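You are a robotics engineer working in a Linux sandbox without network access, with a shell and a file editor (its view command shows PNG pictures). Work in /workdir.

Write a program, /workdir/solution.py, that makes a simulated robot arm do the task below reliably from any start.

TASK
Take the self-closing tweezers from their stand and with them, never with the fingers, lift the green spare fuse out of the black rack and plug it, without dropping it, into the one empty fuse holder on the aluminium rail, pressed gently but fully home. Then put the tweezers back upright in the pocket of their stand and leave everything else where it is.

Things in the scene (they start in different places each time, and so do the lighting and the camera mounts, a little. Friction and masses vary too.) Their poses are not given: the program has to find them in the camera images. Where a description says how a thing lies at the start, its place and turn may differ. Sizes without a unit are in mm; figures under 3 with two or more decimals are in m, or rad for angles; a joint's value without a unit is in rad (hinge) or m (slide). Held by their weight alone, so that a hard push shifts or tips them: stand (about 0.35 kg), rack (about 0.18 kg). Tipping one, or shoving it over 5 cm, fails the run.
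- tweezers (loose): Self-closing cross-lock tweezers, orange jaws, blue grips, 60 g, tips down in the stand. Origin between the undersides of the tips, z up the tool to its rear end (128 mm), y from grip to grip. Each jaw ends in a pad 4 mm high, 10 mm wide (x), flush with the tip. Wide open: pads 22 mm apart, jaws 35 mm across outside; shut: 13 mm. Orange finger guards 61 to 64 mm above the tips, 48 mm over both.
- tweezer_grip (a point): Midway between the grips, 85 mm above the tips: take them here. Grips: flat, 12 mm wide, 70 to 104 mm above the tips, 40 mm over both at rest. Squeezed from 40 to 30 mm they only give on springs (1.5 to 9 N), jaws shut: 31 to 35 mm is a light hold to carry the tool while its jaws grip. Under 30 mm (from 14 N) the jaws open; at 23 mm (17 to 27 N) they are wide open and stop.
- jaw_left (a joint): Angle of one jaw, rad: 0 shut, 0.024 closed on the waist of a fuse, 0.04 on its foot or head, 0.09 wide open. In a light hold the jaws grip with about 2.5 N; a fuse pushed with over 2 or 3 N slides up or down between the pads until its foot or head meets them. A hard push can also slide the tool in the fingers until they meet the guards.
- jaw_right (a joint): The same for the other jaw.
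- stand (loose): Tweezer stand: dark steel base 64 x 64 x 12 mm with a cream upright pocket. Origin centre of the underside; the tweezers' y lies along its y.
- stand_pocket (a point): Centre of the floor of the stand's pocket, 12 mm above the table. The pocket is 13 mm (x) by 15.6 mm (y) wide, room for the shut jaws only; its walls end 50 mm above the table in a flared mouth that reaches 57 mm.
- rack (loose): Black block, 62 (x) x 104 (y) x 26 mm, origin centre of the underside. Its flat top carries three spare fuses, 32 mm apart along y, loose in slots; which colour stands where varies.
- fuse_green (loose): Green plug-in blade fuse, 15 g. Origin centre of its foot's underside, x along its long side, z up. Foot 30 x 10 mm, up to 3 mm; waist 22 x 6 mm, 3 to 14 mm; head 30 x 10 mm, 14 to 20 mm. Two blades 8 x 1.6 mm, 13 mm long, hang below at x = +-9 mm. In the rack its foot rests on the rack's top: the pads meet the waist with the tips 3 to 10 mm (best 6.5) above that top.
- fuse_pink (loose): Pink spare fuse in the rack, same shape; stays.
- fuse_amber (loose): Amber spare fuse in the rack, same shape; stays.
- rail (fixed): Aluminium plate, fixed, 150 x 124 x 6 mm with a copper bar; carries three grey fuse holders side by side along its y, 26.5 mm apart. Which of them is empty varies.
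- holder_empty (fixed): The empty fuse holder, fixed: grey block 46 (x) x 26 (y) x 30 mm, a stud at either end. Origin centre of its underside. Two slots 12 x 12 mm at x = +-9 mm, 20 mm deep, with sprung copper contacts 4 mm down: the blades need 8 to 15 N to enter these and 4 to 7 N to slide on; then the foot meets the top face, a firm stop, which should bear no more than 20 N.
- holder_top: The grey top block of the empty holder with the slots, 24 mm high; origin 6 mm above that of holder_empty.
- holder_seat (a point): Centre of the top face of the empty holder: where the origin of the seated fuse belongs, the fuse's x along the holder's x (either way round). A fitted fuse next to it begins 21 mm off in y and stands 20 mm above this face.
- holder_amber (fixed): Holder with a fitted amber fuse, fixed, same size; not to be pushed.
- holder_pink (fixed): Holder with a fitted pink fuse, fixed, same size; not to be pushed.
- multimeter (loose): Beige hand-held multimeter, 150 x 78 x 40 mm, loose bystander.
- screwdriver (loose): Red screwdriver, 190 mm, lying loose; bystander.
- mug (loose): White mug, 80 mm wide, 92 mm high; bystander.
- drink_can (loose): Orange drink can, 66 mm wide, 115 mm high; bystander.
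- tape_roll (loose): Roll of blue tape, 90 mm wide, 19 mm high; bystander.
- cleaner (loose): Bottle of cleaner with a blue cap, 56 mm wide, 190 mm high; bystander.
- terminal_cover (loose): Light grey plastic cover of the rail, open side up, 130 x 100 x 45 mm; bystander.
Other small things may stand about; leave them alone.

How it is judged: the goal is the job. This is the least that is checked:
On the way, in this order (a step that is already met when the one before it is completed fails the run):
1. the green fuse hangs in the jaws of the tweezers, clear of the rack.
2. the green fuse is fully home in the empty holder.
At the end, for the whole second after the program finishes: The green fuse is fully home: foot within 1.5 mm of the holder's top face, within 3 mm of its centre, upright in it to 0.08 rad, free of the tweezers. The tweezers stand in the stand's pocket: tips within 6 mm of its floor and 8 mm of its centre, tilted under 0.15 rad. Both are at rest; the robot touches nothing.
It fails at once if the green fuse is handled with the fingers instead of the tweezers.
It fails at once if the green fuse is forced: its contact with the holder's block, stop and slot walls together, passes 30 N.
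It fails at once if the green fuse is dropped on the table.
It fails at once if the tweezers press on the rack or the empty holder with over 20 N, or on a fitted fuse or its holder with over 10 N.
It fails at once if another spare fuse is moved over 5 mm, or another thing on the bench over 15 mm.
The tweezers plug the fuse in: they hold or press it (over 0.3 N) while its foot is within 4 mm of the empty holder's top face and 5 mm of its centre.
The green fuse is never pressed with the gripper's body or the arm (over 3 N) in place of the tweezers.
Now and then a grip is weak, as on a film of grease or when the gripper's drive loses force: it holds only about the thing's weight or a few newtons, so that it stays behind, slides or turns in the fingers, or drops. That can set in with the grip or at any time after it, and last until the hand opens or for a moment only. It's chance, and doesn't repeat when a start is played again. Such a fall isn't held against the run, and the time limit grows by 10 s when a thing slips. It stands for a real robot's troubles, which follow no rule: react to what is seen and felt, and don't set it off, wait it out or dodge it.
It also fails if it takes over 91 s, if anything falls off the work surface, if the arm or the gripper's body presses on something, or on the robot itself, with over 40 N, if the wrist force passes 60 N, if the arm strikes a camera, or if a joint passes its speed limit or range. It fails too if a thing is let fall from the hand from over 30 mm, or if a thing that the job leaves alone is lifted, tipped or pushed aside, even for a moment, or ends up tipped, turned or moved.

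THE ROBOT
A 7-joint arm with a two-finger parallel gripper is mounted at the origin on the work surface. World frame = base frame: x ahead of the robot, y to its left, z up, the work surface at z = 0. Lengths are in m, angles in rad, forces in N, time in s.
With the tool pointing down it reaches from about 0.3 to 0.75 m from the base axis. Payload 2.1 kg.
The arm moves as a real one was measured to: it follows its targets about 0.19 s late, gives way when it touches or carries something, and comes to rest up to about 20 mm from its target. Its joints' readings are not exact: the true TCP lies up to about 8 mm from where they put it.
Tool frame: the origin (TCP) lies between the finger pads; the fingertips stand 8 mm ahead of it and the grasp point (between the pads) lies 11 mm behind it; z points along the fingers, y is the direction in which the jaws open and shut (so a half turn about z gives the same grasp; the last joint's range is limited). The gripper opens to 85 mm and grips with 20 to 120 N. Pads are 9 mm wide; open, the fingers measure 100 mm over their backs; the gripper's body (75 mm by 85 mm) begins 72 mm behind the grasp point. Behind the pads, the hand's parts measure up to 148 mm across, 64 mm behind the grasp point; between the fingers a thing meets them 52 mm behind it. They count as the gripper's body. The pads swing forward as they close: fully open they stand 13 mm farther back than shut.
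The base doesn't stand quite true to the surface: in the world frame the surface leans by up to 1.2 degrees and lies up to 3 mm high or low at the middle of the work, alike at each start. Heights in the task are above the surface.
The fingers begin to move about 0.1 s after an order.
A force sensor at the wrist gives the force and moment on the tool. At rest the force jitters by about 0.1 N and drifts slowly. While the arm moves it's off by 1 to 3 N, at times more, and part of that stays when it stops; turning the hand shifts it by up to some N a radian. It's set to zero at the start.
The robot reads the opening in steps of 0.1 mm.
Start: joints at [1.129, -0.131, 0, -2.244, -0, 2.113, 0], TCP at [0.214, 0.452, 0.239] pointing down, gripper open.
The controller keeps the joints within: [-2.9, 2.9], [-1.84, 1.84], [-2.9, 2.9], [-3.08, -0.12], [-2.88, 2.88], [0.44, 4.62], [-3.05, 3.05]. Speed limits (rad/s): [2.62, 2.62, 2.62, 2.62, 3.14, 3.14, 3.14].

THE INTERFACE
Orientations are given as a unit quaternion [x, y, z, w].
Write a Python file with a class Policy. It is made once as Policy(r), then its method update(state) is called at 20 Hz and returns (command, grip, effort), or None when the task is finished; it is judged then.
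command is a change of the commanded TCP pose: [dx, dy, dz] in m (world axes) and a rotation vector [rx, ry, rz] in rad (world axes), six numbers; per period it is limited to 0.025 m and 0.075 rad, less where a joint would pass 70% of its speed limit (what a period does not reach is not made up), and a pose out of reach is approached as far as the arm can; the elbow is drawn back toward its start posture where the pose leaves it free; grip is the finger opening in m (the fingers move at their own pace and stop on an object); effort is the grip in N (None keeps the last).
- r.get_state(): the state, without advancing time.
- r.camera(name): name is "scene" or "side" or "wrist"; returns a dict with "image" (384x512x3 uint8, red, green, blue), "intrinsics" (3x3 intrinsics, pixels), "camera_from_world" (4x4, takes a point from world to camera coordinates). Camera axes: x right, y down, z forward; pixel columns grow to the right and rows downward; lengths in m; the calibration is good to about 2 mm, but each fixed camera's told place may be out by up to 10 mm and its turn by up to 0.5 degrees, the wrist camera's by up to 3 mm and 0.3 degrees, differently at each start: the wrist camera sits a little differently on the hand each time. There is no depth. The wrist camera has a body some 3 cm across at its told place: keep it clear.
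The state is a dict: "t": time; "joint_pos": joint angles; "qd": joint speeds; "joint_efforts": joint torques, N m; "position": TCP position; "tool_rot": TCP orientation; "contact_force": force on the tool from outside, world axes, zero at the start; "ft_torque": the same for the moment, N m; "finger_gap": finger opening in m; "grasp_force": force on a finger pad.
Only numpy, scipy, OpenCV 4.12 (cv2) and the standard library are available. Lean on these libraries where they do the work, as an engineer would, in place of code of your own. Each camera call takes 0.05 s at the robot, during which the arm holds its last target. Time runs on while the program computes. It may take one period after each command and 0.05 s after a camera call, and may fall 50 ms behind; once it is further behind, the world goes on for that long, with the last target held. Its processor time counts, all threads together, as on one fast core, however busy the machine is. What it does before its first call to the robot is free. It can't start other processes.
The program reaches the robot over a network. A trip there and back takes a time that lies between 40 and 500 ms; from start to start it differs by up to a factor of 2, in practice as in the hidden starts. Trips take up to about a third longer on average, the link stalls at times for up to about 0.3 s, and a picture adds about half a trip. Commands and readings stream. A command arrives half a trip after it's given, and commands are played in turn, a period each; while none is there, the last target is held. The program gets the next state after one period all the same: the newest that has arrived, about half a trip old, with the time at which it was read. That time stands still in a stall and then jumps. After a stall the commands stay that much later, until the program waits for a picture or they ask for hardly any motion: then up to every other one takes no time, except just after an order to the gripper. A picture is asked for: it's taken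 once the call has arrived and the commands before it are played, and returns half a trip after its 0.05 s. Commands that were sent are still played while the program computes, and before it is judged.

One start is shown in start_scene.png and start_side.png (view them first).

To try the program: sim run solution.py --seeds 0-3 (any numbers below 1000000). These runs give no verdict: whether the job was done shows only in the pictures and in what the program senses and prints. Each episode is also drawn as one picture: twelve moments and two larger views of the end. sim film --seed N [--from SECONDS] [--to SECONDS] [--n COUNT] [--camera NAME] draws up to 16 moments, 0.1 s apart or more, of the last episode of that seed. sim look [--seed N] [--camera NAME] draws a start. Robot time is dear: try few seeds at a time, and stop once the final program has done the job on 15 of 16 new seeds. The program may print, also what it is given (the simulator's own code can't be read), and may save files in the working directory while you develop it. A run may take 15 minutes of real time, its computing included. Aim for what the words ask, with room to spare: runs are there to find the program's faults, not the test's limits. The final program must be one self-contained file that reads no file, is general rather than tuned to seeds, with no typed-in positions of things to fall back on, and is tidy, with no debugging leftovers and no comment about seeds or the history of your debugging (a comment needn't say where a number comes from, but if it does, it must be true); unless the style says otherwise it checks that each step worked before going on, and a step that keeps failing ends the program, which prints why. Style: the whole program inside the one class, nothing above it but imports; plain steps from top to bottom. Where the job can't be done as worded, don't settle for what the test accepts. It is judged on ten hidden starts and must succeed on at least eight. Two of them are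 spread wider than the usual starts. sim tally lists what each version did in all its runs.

```bash
cd /workdir; ls -la; sim --help; nproc; python3 -c "import cv2,scipy,numpy;print(cv2.__version__,scipy.__version__,numpy.__version__)"
```

View /workdir/start_scene.png

View /workdir/start_side.png

```text
total 564
drwxr-xr-x  3 agent agent   4096 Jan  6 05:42 .
drwxr-xr-x 23 root  root    4096 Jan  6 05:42 ..
drwxr-xr-x  2 agent agent   4096 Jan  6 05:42 pics
-rw-r--r--  1 agent agent 299004 Jan  1  1970 start_scene.png
-rw-r--r--  1 agent agent 263111 Jan  1  1970 start_side.png
usage: sim [-h] {run,look,film,tally} ...

positional arguments:
  {run,look,film,tally}

options:
  -h, --help            show this help message and exit
4
4.12.0 1.16.1 2.3.5
```

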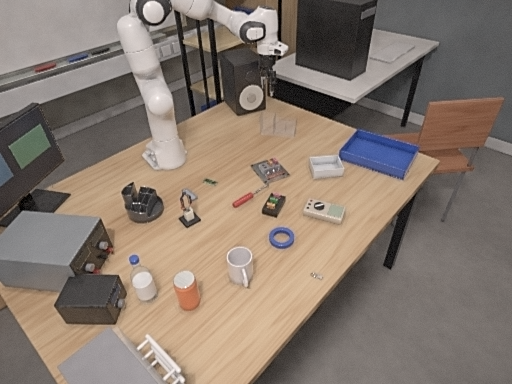

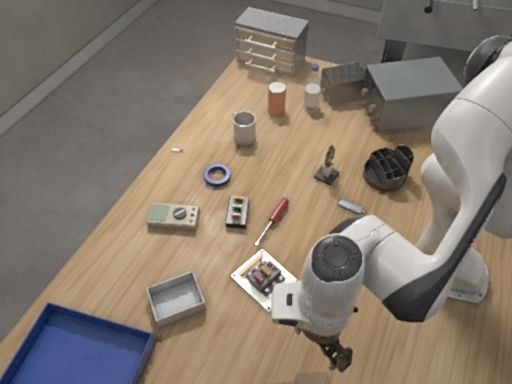

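```bash
cd /workdir; for c in run look film tally; do sim $c --help; done; ls pics; sim look --seed 0 --camera wrist; sim look --seed 1; ls pics
```

```text
usage: sim run [-h] [--seeds SEEDS] [--film] program

positional arguments:
  program

options:
  -h, --help     show this help message and exit
  --seeds SEEDS
  --film
usage: sim look [-h] [--seed SEED] [--camera CAMERA]

options:
  -h, --help       show this help message and exit
  --seed SEED
  --camera CAMERA
usage: sim film [-h] [--seed SEED] [--from START] [--to STOP] [--n N]
                [--camera CAMERA]

options:
  -h, --help       show this help message and exit
  --seed SEED
  --from START
  --to STOP
  --n N
  --camera CAMERA
usage: sim tally [-h] [program]

positional arguments:
  program

options:
  -h, --help  show this help message and exit
picture: /workdir/pics/look_1.png
picture: /workdir/pics/look_2.png
look_1.png
look_2.png
```

View /workdir/pics/look_1.png

View /workdir/pics/look_2.png

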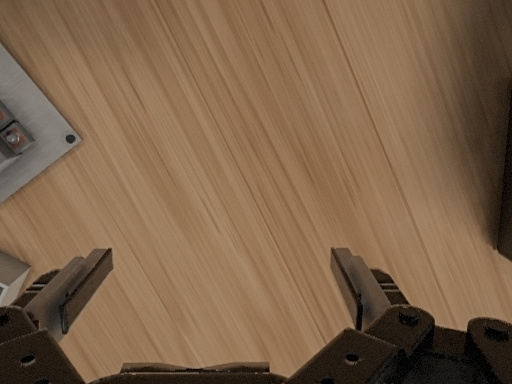

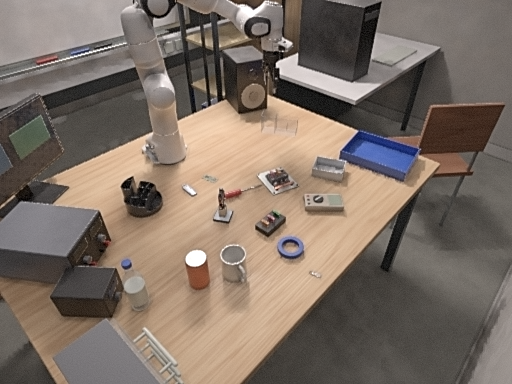

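```bash
cd /workdir; mkdir -p dev data; cat > dev/probe1.py <<'E'
import numpy as np, pickle, time, os
from scipy.spatial.transform import Rotation as R
class Policy:
    def __init__(s,r):
        s.r=r; s.g=s.run(); s.log=[]; s.pics=[]
    def update(s,st):
        s.st=st; s.log.append(st)
        return next(s.g,None)
    def snap(s,n):
        c=s.r.camera(n); st=s.r.get_state(); s.pics.append((n,c,st)); print(n,st['t'],s.st['t'])
    def run(s):
        np.set_printoptions(precision=4,suppress=True)
        print(s.st)
        for n in ('scene','side','wrist'):
            s.snap(n); print(s.pics[-1][1]['intrinsics'],s.pics[-1][1]['camera_from_world'])
        p=np.array(s.st['position']); q=R.from_quat(s.st['tool_rot'])
        for tgt,yaw in (([.42,.15,.28],0),([.45,0,.28],0),([.42,-.15,.28],0)):
            tgt=np.array(tgt); q2=R.from_euler('z',yaw)*R.from_euler('x',np.pi)
            d=tgt-p; w=(q2*q.inv()).as_rotvec(); N=30
            u=np.linspace(0,1,N+1); u=np.diff(u**3*(10-15*u+6*u*u))
            for k in u: yield np.r_[d*k,w*k],.085,None
            for k in range(20): yield np.zeros(6),.085,None
            p=tgt;q=q2
            s.snap('wrist'); print(s.st['position']-p,(R.from_quat(s.st['tool_rot'])*q.inv()).as_rotvec(),s.st['contact_force'])
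        s.snap('scene'); s.snap('side')
        pickle.dump((s.log,s.pics),open('data/p1_%d.pkl'%int(time.time()*1000),'wb'))
E
time sim run dev/probe1.py --seeds 0; ls data pics
```

```text
seed 0: ran (10.47 s)
  peaks (forces smoothed over 0.04 s; joint_speed as a share of its limit): {'wrist_N': 1.79, 'joint_speed': 0.25}
  printed:
    {'t': 0.0, 'joint_pos': array([ 1.129 , -0.1257,  0.    , -2.2437, -0.    ,  2.1128,  0.    ]), 'qd': array([-0.0009, -0.0002, -0.0004, -0.0001,  0.0006,  0.001 ,  0.0001]), 'joint_efforts': array([  0.3272, -27.1546,   0.3026,  23.6465,   0.6846,   2.543 ,
             0.0871]), 'position': array([0.2136, 0.4516, 0.2366]), 'tool_rot': array([ 0.8449,  0.535 , -0.0022,  0.0014]), 'contact_force': array([0., 0., 0.]), 'ft_torque': array([-0.0035, -0.0022, -0.0052]), 'grasp_force': 0.0, 'finger_gap': 0.08538699999999999}
    scene 0.1583 0.0
    [[357.5787   0.     262.5641]
     [  0.     357.5787 188.2918]
     [  0.       0.       1.    ]] [[ 0.7305  0.6829  0.0074 -0.4192]
     [ 0.4597 -0.4837 -0.7448 -0.1642]
     [-0.505   0.5474 -0.6673  1.6736]
     [ 0.      0.      0.      1.    ]]
    side 0.375 0.0
    [[454.3371   0.     250.8617]
     [  0.     454.3371 185.9534]
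     [  0.       0.       1.    ]] [[-0.8847 -0.4661  0.0061  0.5015]
     [-0.3554  0.6658 -0.656   0.2557]
     [ 0.3017 -0.5825 -0.7547  1.263 ]
     [ 0.      0.      0.      1.    ]]
    wrist 0.5667 0.0
    [[429.7237   0.     252.3869]
     [  0.     429.7237 183.1334]
     [  0.       0.       1.    ]] [[-0.9041  0.4273  0.0006 -0.0134]
     [ 0.4157  0.879   0.2336 -0.5154]
     [ 0.0993  0.2114 -0.9723  0.2882]
     [ 0.      0.      0.      1.    ]]
    wrist 3.2917 3.075
    [ 0.0015  0.001  -0.0034] [ 0.01   -0.0208  0.0169] [ 4.2094 -3.0487 -0.0642]
    wrist 5.9917 5.7917
    [-0.0008  0.0014 -0.0039] [-0.0019 -0.0186 -0.0172] [ 3.987  -3.7784  0.1566]
    wrist 8.7 8.5083
    [ 0.0029  0.0003 -0.0048] [-0.0064 -0.0136 -0.0178] [ 3.8489 -3.0739 -0.009 ]
    scene 8.9167 8.5083
    side 9.1167 8.5083
seed 0 drawn, picture: /workdir/pics/film_1_0.png
1 run
data:
p1_1799214191079.pkl

pics:
film_1_0.png
look_1.png
look_2.png

real	0m11.362s
user	0m0.016s
sys	0m0.008s
```

```bash
cd /workdir; cat > dev/show.py <<'E'
import pickle,sys,cv2,numpy as np
from scipy.spatial.transform import Rotation as R
np.set_printoptions(precision=4,suppress=True)
log,pics=pickle.load(open(sys.argv[1],'rb'))
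ims=[]
for n,c,st in pics:
    ims.append(c['image'][...,::-1])
    if n=='wrist':
        T=np.eye(4);T[:3,:3]=R.from_quat(st['tool_rot']).as_matrix();T[:3,3]=st['position']
        print(np.linalg.inv(c['camera_from_world']@T))
w=[cv2.resize(i,None,fx=2,fy=2,interpolation=cv2.INTER_CUBIC) for i in ims[3:7]]
cv2.imwrite('pics/m.png',np.vstack([np.hstack(w[:2]),np.hstack(w[2:])]))
E
python3 dev/show.py data/p1_*.pkl
```

View /workdir/pics/m.png

```text
[[-0.0003  0.9711  0.2386 -0.0666]
 [-1.     -0.0001 -0.0007 -0.0132]
 [-0.0006 -0.2386  0.9711 -0.1637]
 [ 0.      0.      0.      1.    ]]
[[-0.001   0.9713  0.238  -0.0667]
 [-1.     -0.0003 -0.0028 -0.0132]
 [-0.0026 -0.238   0.9713 -0.1637]
 [ 0.      0.      0.      1.    ]]
[[-0.0001  0.9711  0.2386 -0.0666]
 [-1.      0.0003 -0.0015 -0.0133]
 [-0.0015 -0.2386  0.9711 -0.1637]
 [ 0.      0.      0.      1.    ]]
[[-0.0001  0.9711  0.2385 -0.0666]
 [-1.      0.0002 -0.0014 -0.0133]
 [-0.0014 -0.2385  0.9711 -0.1635]
 [ 0.      0.      0.      1.    ]]
```

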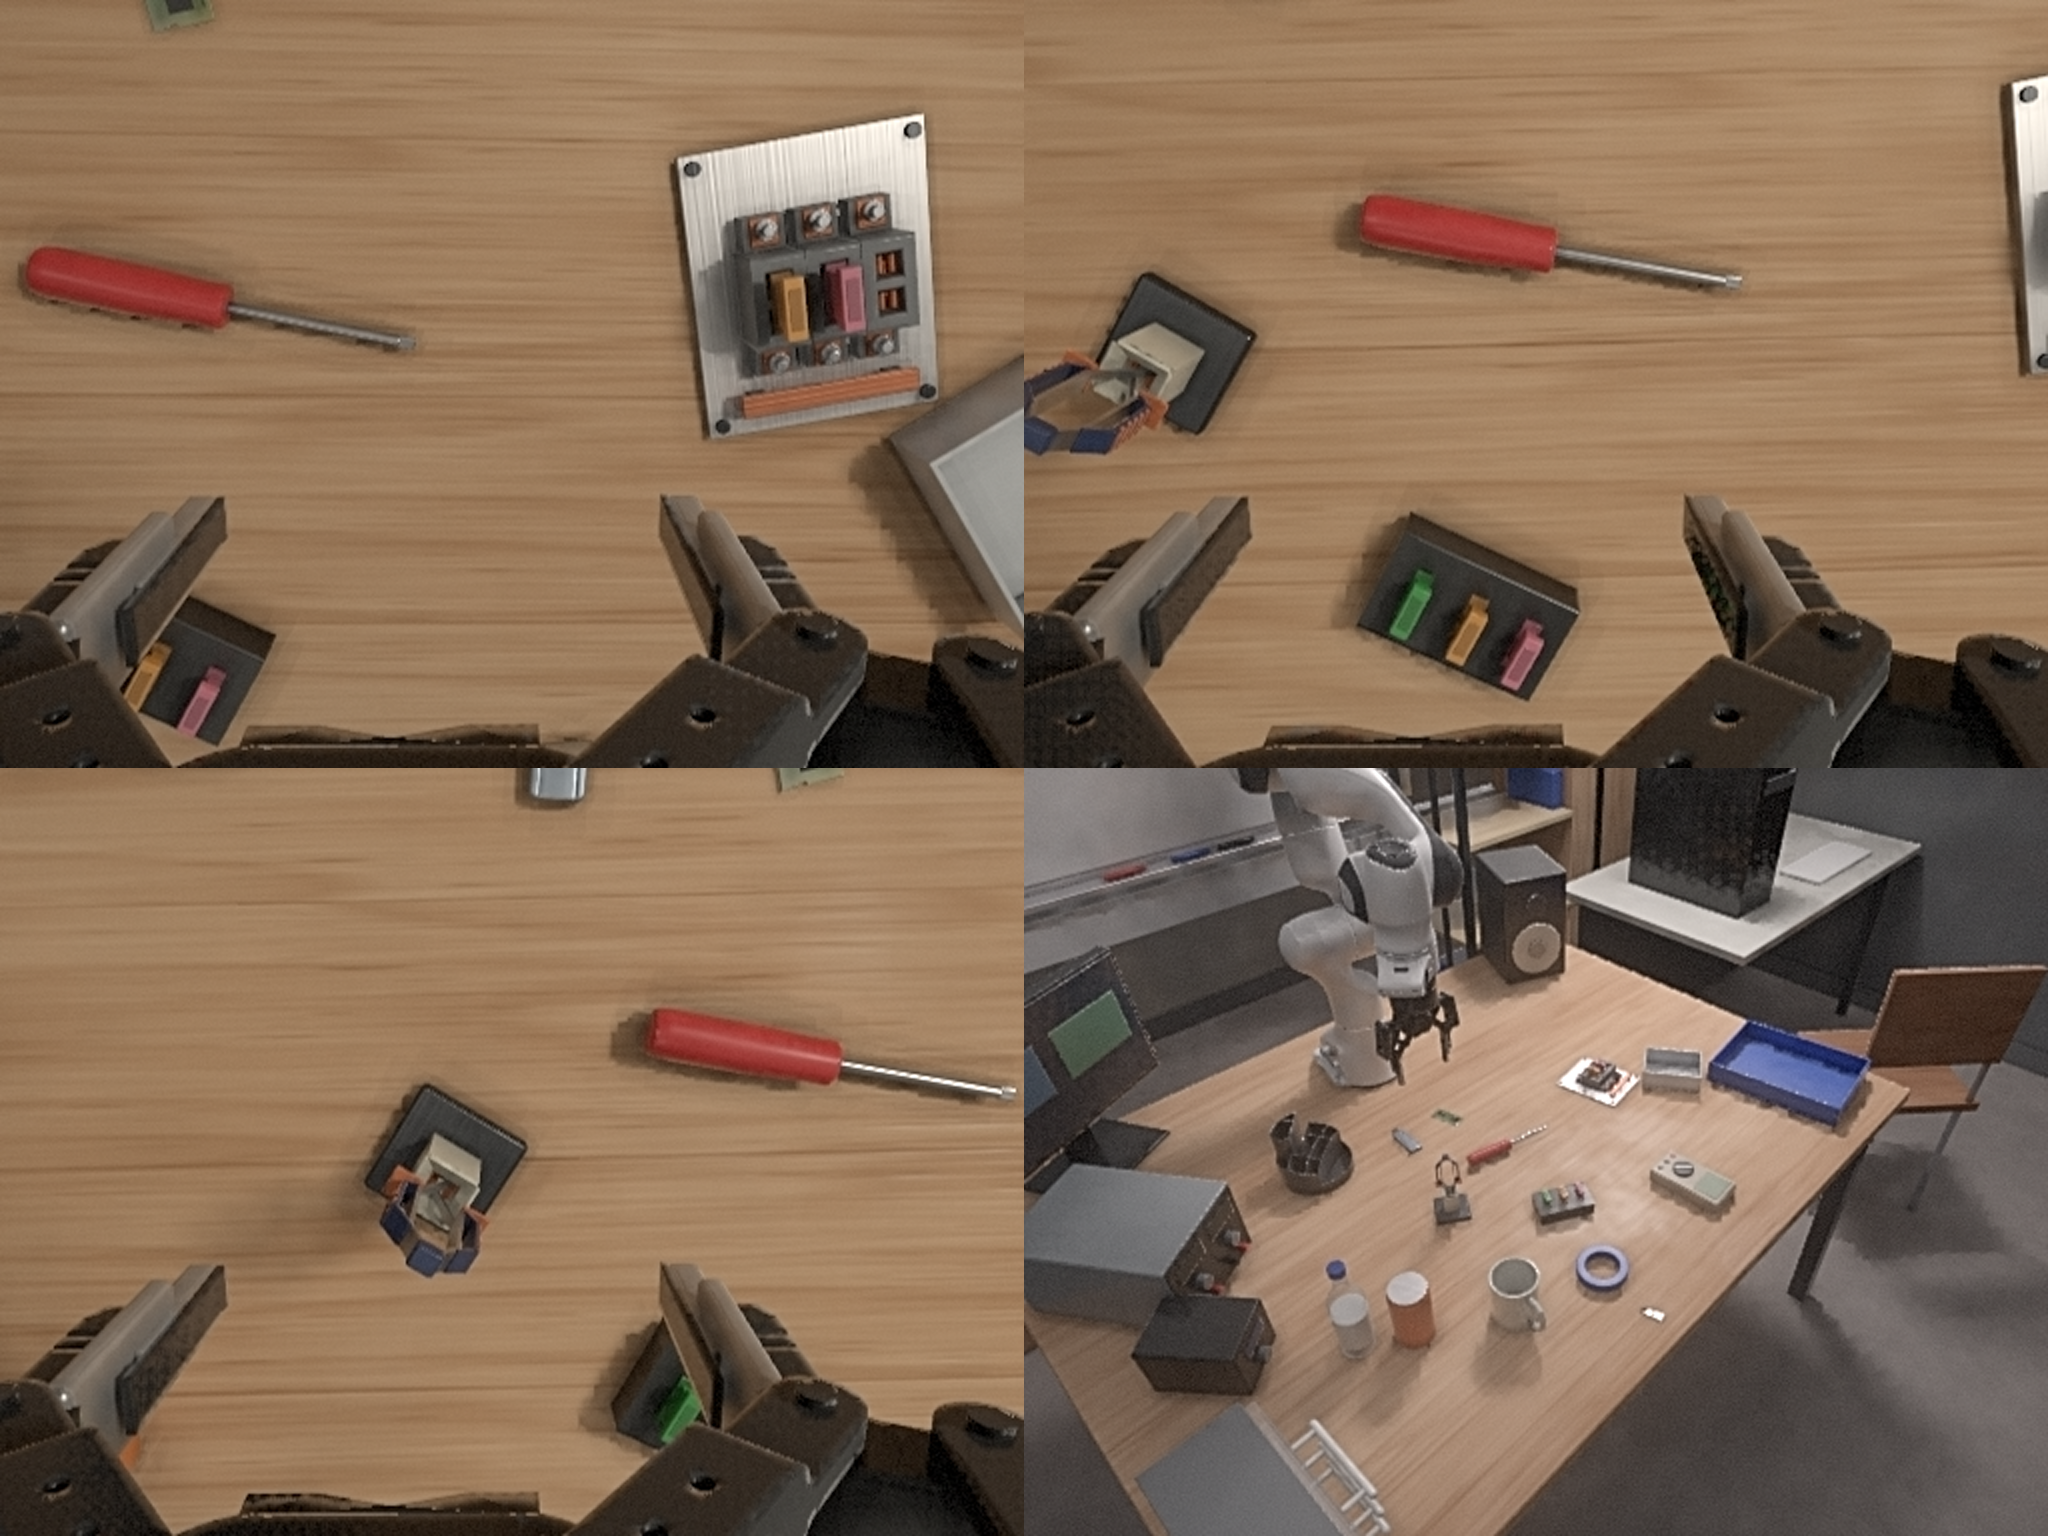

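```bash
cd /workdir; for s in 2 3 4 5 6 7 8 9 10 11 12 13; do sim look --seed $s --camera side; done >/dev/null; python3 -c "
import cv2,numpy as np
I=[cv2.imread('pics/look_%d.png'%i) for i in range(3,15)]
cv2.imwrite('pics/m.png',np.vstack([np.hstack(I[i:i+4]) for i in (0,4,8)]))
import pickle
np.set_printoptions(precision=4,suppress=True,linewidth=160)
import glob
log,pics=pickle.load(open(glob.glob('data/p1*')[0],'rb'))
for s in log[:104:2]: print(round(s['t'],3),s['position'],s['contact_force'],s['joint_pos'])
"
```

View /workdir/pics/m.png

```text
0.0 [0.2136 0.4516 0.2366] [0. 0. 0.] [ 1.129  -0.1257  0.     -2.2437 -0.      2.1128  0.    ]
0.675 [0.2136 0.4516 0.2366] [-0.0472 -0.0922  0.0367] [ 1.129  -0.1257 -0.     -2.2437 -0.      2.1128  0.    ]
0.775 [0.2136 0.4516 0.2366] [-0.0662 -0.1315 -0.0791] [ 1.129  -0.1257 -0.     -2.2437 -0.      2.1128 -0.    ]
0.867 [0.2136 0.4516 0.2366] [ 0.0155 -0.1277 -0.0949] [ 1.129  -0.1257 -0.     -2.2437  0.      2.1128  0.    ]
0.967 [0.214  0.4514 0.2366] [-0.6703 -0.0877 -0.3337] [ 1.129  -0.1257 -0.0009 -2.2437 -0.      2.1128  0.    ]
1.075 [0.2175 0.4492 0.2361] [-1.115   1.5835  0.1967] [ 1.1281 -0.1258 -0.0085 -2.2449 -0.      2.1128  0.0045]
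1.175 [0.226  0.4419 0.2351] [-0.7974  0.6991 -0.243 ] [ 1.1182 -0.1308 -0.0209 -2.2525 -0.      2.1128  0.0224]
1.275 [0.241  0.4271 0.2354] [-1.4942  1.4111 -0.5561] [ 1.095  -0.1484 -0.0395 -2.2708 -0.      2.1128  0.0506]
1.375 [0.2624 0.4039 0.2382] [-0.1162  3.3565 -2.2286] [ 1.058  -0.1798 -0.0653 -2.2977 -0.0034  2.1116  0.0868]
1.475 [0.2885 0.3717 0.2433] [1.3809 1.1172 0.267 ] [ 1.0082 -0.2207 -0.0974 -2.3266 -0.015   2.1021  0.1299]
1.567 [0.3139 0.3368 0.2494] [ 0.7672  0.0227 -0.0603] [ 0.9535 -0.2606 -0.1301 -2.3499 -0.0293  2.0887  0.1718]
1.675 [0.343  0.2929 0.2571] [ 2.6331 -2.4438 -0.1666] [ 0.8827 -0.3023 -0.1698 -2.3689 -0.047   2.0718  0.2207]
1.775 [0.3671 0.2537 0.2637] [ 2.6619 -0.5915 -0.9322] [ 0.8171 -0.3296 -0.2037 -2.3759 -0.0611  2.0583  0.2624]
1.875 [0.3871 0.219  0.2685] [ 4.8186 -3.5241  0.6262] [ 0.7569 -0.3447 -0.2319 -2.3761 -0.0709  2.0502  0.299 ]
1.975 [0.4018 0.1908 0.2704] [ 4.0764 -5.0389  0.1503] [ 0.7059 -0.351  -0.252  -2.3758 -0.0761  2.0485  0.3294]
2.067 [0.411  0.1722 0.2713] [ 4.4735 -4.9472 -0.7494] [ 0.6695 -0.3513 -0.2625 -2.373  -0.0774  2.0478  0.3509]
2.175 [0.4174 0.1592 0.2731] [ 3.2595 -4.0918 -0.0694] [ 0.64   -0.3513 -0.2653 -2.3688 -0.0774  2.0461  0.369 ]
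2.275 [0.4201 0.1542 0.2744] [ 4.1137 -3.4942  0.3992] [ 0.6276 -0.3513 -0.2653 -2.3656 -0.0774  2.0446  0.3793]
2.375 [0.4209 0.1529 0.275 ] [ 3.6055 -3.8181 -0.3097] [ 0.6225 -0.3513 -0.2631 -2.3645 -0.0774  2.0441  0.385 ]
2.467 [0.4208 0.1531 0.2753] [ 3.7677 -3.2629 -0.1943] [ 0.6169 -0.3513 -0.2566 -2.3645 -0.0774  2.0439  0.388 ]
2.575 [0.4207 0.1534 0.2756] [ 3.7594 -3.4277 -0.01  ] [ 0.609  -0.3513 -0.2469 -2.3645 -0.0774  2.0436  0.3897]
2.675 [0.4207 0.1532 0.2759] [ 3.9594 -3.1764 -0.3279] [ 0.6009 -0.3513 -0.2382 -2.3645 -0.0774  2.0433  0.3898]
2.775 [0.4209 0.1527 0.2762] [ 3.9638 -3.2561 -0.6055] [ 0.5925 -0.3513 -0.2302 -2.3645 -0.0774  2.0431  0.3898]
2.875 [0.4211 0.1521 0.2764] [ 3.8156 -3.6379 -0.1933] [ 0.5842 -0.3511 -0.2226 -2.3645 -0.0774  2.043   0.3897]
2.975 [0.4213 0.1515 0.2765] [ 3.9727 -3.3658  0.0044] [ 0.5763 -0.3508 -0.2152 -2.3645 -0.0774  2.043   0.3898]
3.075 [0.4215 0.151  0.2766] [ 4.2094 -3.0487 -0.0642] [ 0.5686 -0.3503 -0.208  -2.3645 -0.0774  2.043   0.3898]
3.392 [0.4219 0.15   0.2765] [ 3.7206 -3.4701  0.0572] [ 0.5489 -0.3488 -0.1889 -2.3645 -0.0768  2.043   0.3898]
3.483 [0.4219 0.1499 0.2765] [ 3.6146 -3.2725  0.054 ] [ 0.5473 -0.3486 -0.1874 -2.3645 -0.0766  2.043   0.3898]
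3.592 [0.4219 0.1498 0.2765] [ 3.5048 -3.0855 -0.0332] [ 0.5445 -0.3485 -0.185  -2.3645 -0.0758  2.043   0.3898]
3.692 [0.4221 0.1491 0.2766] [ 3.5102 -3.2857 -0.0573] [ 0.539  -0.3483 -0.1812 -2.3645 -0.0751  2.043   0.3898]
3.792 [0.4229 0.1468 0.2766] [ 3.6332 -3.5129  0.1948] [ 0.5314 -0.3483 -0.1787 -2.3645 -0.0751  2.0427  0.3898]
3.883 [0.424  0.1427 0.2765] [ 4.2427 -3.1421 -0.2167] [ 0.5218 -0.3483 -0.1786 -2.3645 -0.0751  2.042   0.3896]
3.992 [0.4263 0.1346 0.2764] [ 3.3546 -2.103   0.6946] [ 0.503  -0.3483 -0.1786 -2.3645 -0.0751  2.0407  0.3789]
4.092 [0.4293 0.1234 0.2762] [ 3.8433 -3.284   0.2625] [ 0.4795 -0.3483 -0.1812 -2.3645 -0.0751  2.0395  0.3561]
4.192 [0.4331 0.1087 0.2758] [ 4.5854 -4.1122  0.2202] [ 0.4552 -0.3483 -0.1919 -2.3645 -0.0751  2.039   0.324 ]
4.292 [0.437  0.0913 0.2753] [ 3.5828 -3.1288  0.1573] [ 0.4296 -0.3483 -0.2081 -2.3645 -0.0751  2.039   0.2855]
4.392 [0.4404 0.0725 0.2747] [ 3.0136 -2.4885 -0.3097] [ 0.4032 -0.3483 -0.2259 -2.3645 -0.0756  2.039   0.2445]
4.492 [0.4431 0.054  0.2741] [ 4.2477 -3.0944 -0.6011] [ 0.3775 -0.3483 -0.2426 -2.3644 -0.0782  2.039   0.2055]
4.592 [0.4452 0.0377 0.2741] [ 4.391  -4.0989 -1.0047] [ 0.3538 -0.3483 -0.2559 -2.3633 -0.0805  2.039   0.1709]
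4.692 [0.4468 0.0246 0.2747] [ 3.4287 -5.1322  0.3762] [ 0.3327 -0.3483 -0.2646 -2.3613 -0.0815  2.039   0.1423]
4.783 [0.4479 0.0159 0.2754] [ 3.4456 -4.6057 -0.2015] [ 0.3161 -0.3483 -0.2677 -2.3594 -0.0815  2.039   0.1224]
4.892 [0.4487 0.0094 0.2761] [ 3.9796 -3.9587  0.3011] [ 0.3019 -0.3483 -0.2678 -2.3578 -0.0815  2.039   0.1074]
4.992 [0.449  0.0063 0.2763] [ 4.1833 -3.8709  0.0626] [ 0.295  -0.3478 -0.2678 -2.3569 -0.0815  2.039   0.1   ]
5.092 [0.4492 0.0048 0.2762] [ 3.7064 -3.7202 -0.2689] [ 0.2896 -0.3469 -0.2654 -2.3566 -0.0815  2.039   0.0963]
5.192 [0.4492 0.0043 0.2761] [ 3.519  -4.14    0.1494] [ 0.2822 -0.3458 -0.2585 -2.3565 -0.0815  2.039   0.0946]
5.292 [0.4492 0.0041 0.276 ] [ 3.8012 -3.7709  0.0984] [ 0.274  -0.3448 -0.2499 -2.3565 -0.0815  2.039   0.0936]
5.392 [0.4492 0.0038 0.276 ] [ 3.6686 -3.2596 -0.1143] [ 0.2656 -0.344  -0.2412 -2.3565 -0.0815  2.039   0.0926]
5.483 [0.4492 0.0033 0.276 ] [ 3.7168 -3.7287  0.0388] [ 0.2578 -0.3433 -0.2336 -2.3565 -0.0815  2.039   0.0914]
5.592 [0.4492 0.0026 0.276 ] [ 3.4343 -3.3955  0.0624] [ 0.2486 -0.3427 -0.2251 -2.3565 -0.0815  2.039   0.0897]
5.692 [0.4492 0.002  0.2761] [ 3.8566 -3.663   0.2235] [ 0.2404 -0.3422 -0.2177 -2.3565 -0.0815  2.039   0.0881]
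5.792 [0.4492 0.0014 0.2761] [ 3.987  -3.7784  0.1566] [ 0.2326 -0.3417 -0.2104 -2.3565 -0.0815  2.039   0.0867]
6.108 [0.4492 0.0004 0.2761] [ 3.9014 -3.3668 -0.1435] [ 0.2121 -0.3403 -0.1913 -2.3565 -0.0789  2.039   0.0824]
```

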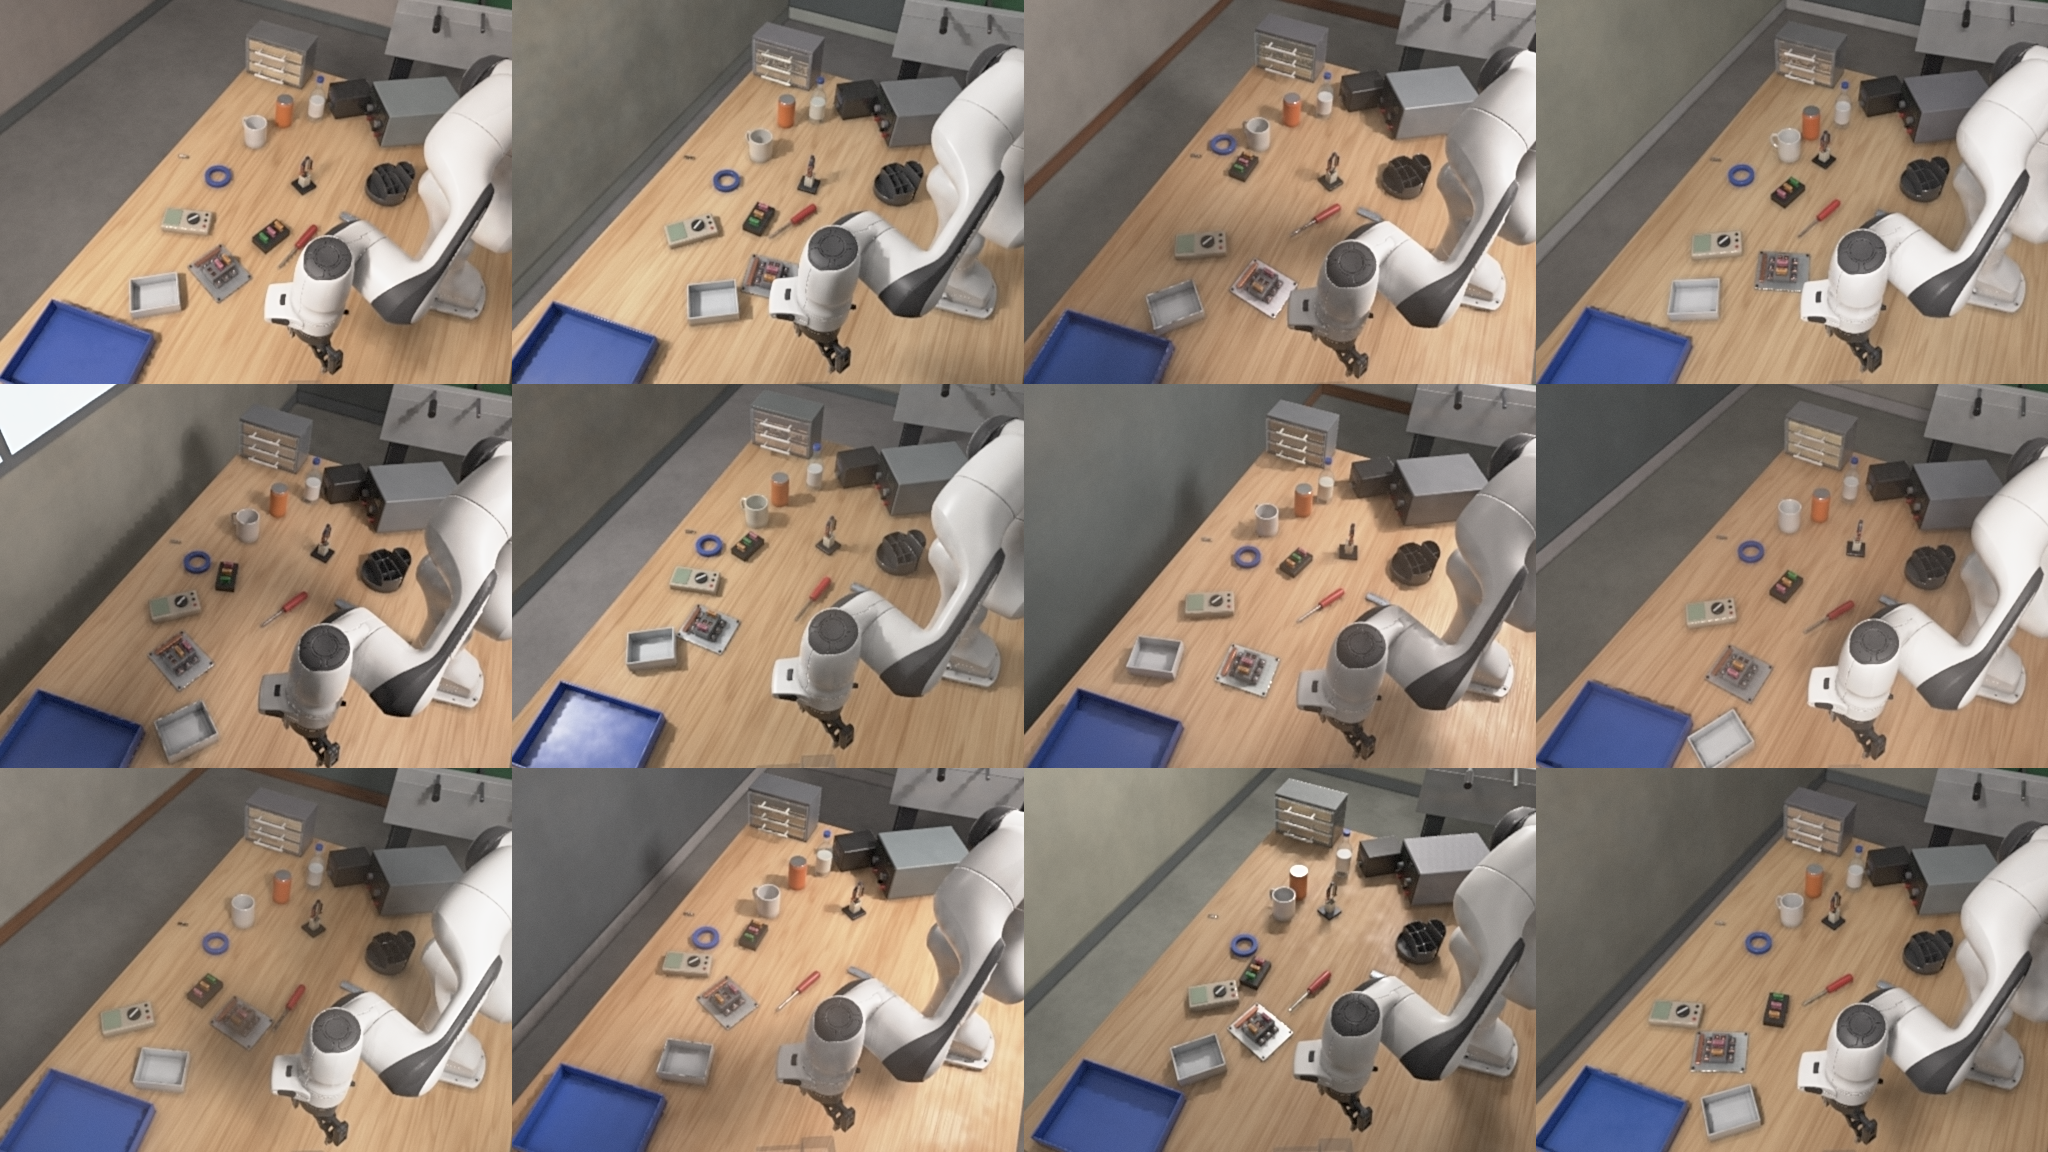

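```bash
cd /workdir; cat > dev/util.py <<'E'
import pickle,sys,cv2,glob,numpy as np
from scipy.spatial.transform import Rotation as R
np.set_printoptions(precision=4,suppress=True,linewidth=170)
def load(p,i=-1): return pickle.load(open(sorted(glob.glob('data/'+p+'*'))[i],'rb'))
def back(c,uv,z):
    T=np.linalg.inv(c['camera_from_world']); d=T[:3,:3]@np.linalg.solve(c['intrinsics'],[*uv,1.])
    return T[:3,3]+d*(z-T[2,3])/d[2]
def grid(ims,n,f=2,out='pics/m.png'):
    w=[cv2.resize(np.ascontiguousarray(i[...,::-1]),None,fx=f,fy=f,interpolation=cv2.INTER_CUBIC) for i in ims]
    while len(w)%n: w.append(w[0]*0)
    cv2.imwrite(out,np.vstack([np.hstack(w[i:i+n]) for i in range(0,len(w),n)]))
E
python3 -c "
import sys;sys.path.insert(0,'dev')
from util import *
log,p=load('p1')
for i,uv,z in [(5,(427/2,(1083-768)/2),.012),(5,(527/2,(1143-768)/2),.012),(5,(365/2,(1187-768)/2),.012),(5,(430/2,(1258-768)/2),.128),(4,((1412-1024)/2,610/2),.046),(4,((1522-1024)/2,660/2),.046),(3,(890/2,283/2),.036),(3,(790/2,312/2),.056),(3,(692/2,168/2),.008),(3,(912/2,130/2),.008),(3,(928/2,391/2),.008),(3,(722/2,427/2),.008)]:
  print(back(p[i][1],uv,z))
"
```

```text
[ 0.4375 -0.1785  0.012 ]
[ 0.4696 -0.1284  0.012 ]
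[ 0.4921 -0.2131  0.012 ]
[ 0.4838 -0.1681  0.128 ]
[ 0.612  -0.0491  0.046 ]
[0.6418 0.0066 0.046 ]
[0.416  0.3486 0.036 ]
[0.4268 0.2954 0.056 ]
[0.3653 0.2567 0.008 ]
[0.3456 0.3623 0.008 ]
[0.4774 0.3892 0.008 ]
[0.4988 0.2824 0.008 ]
```

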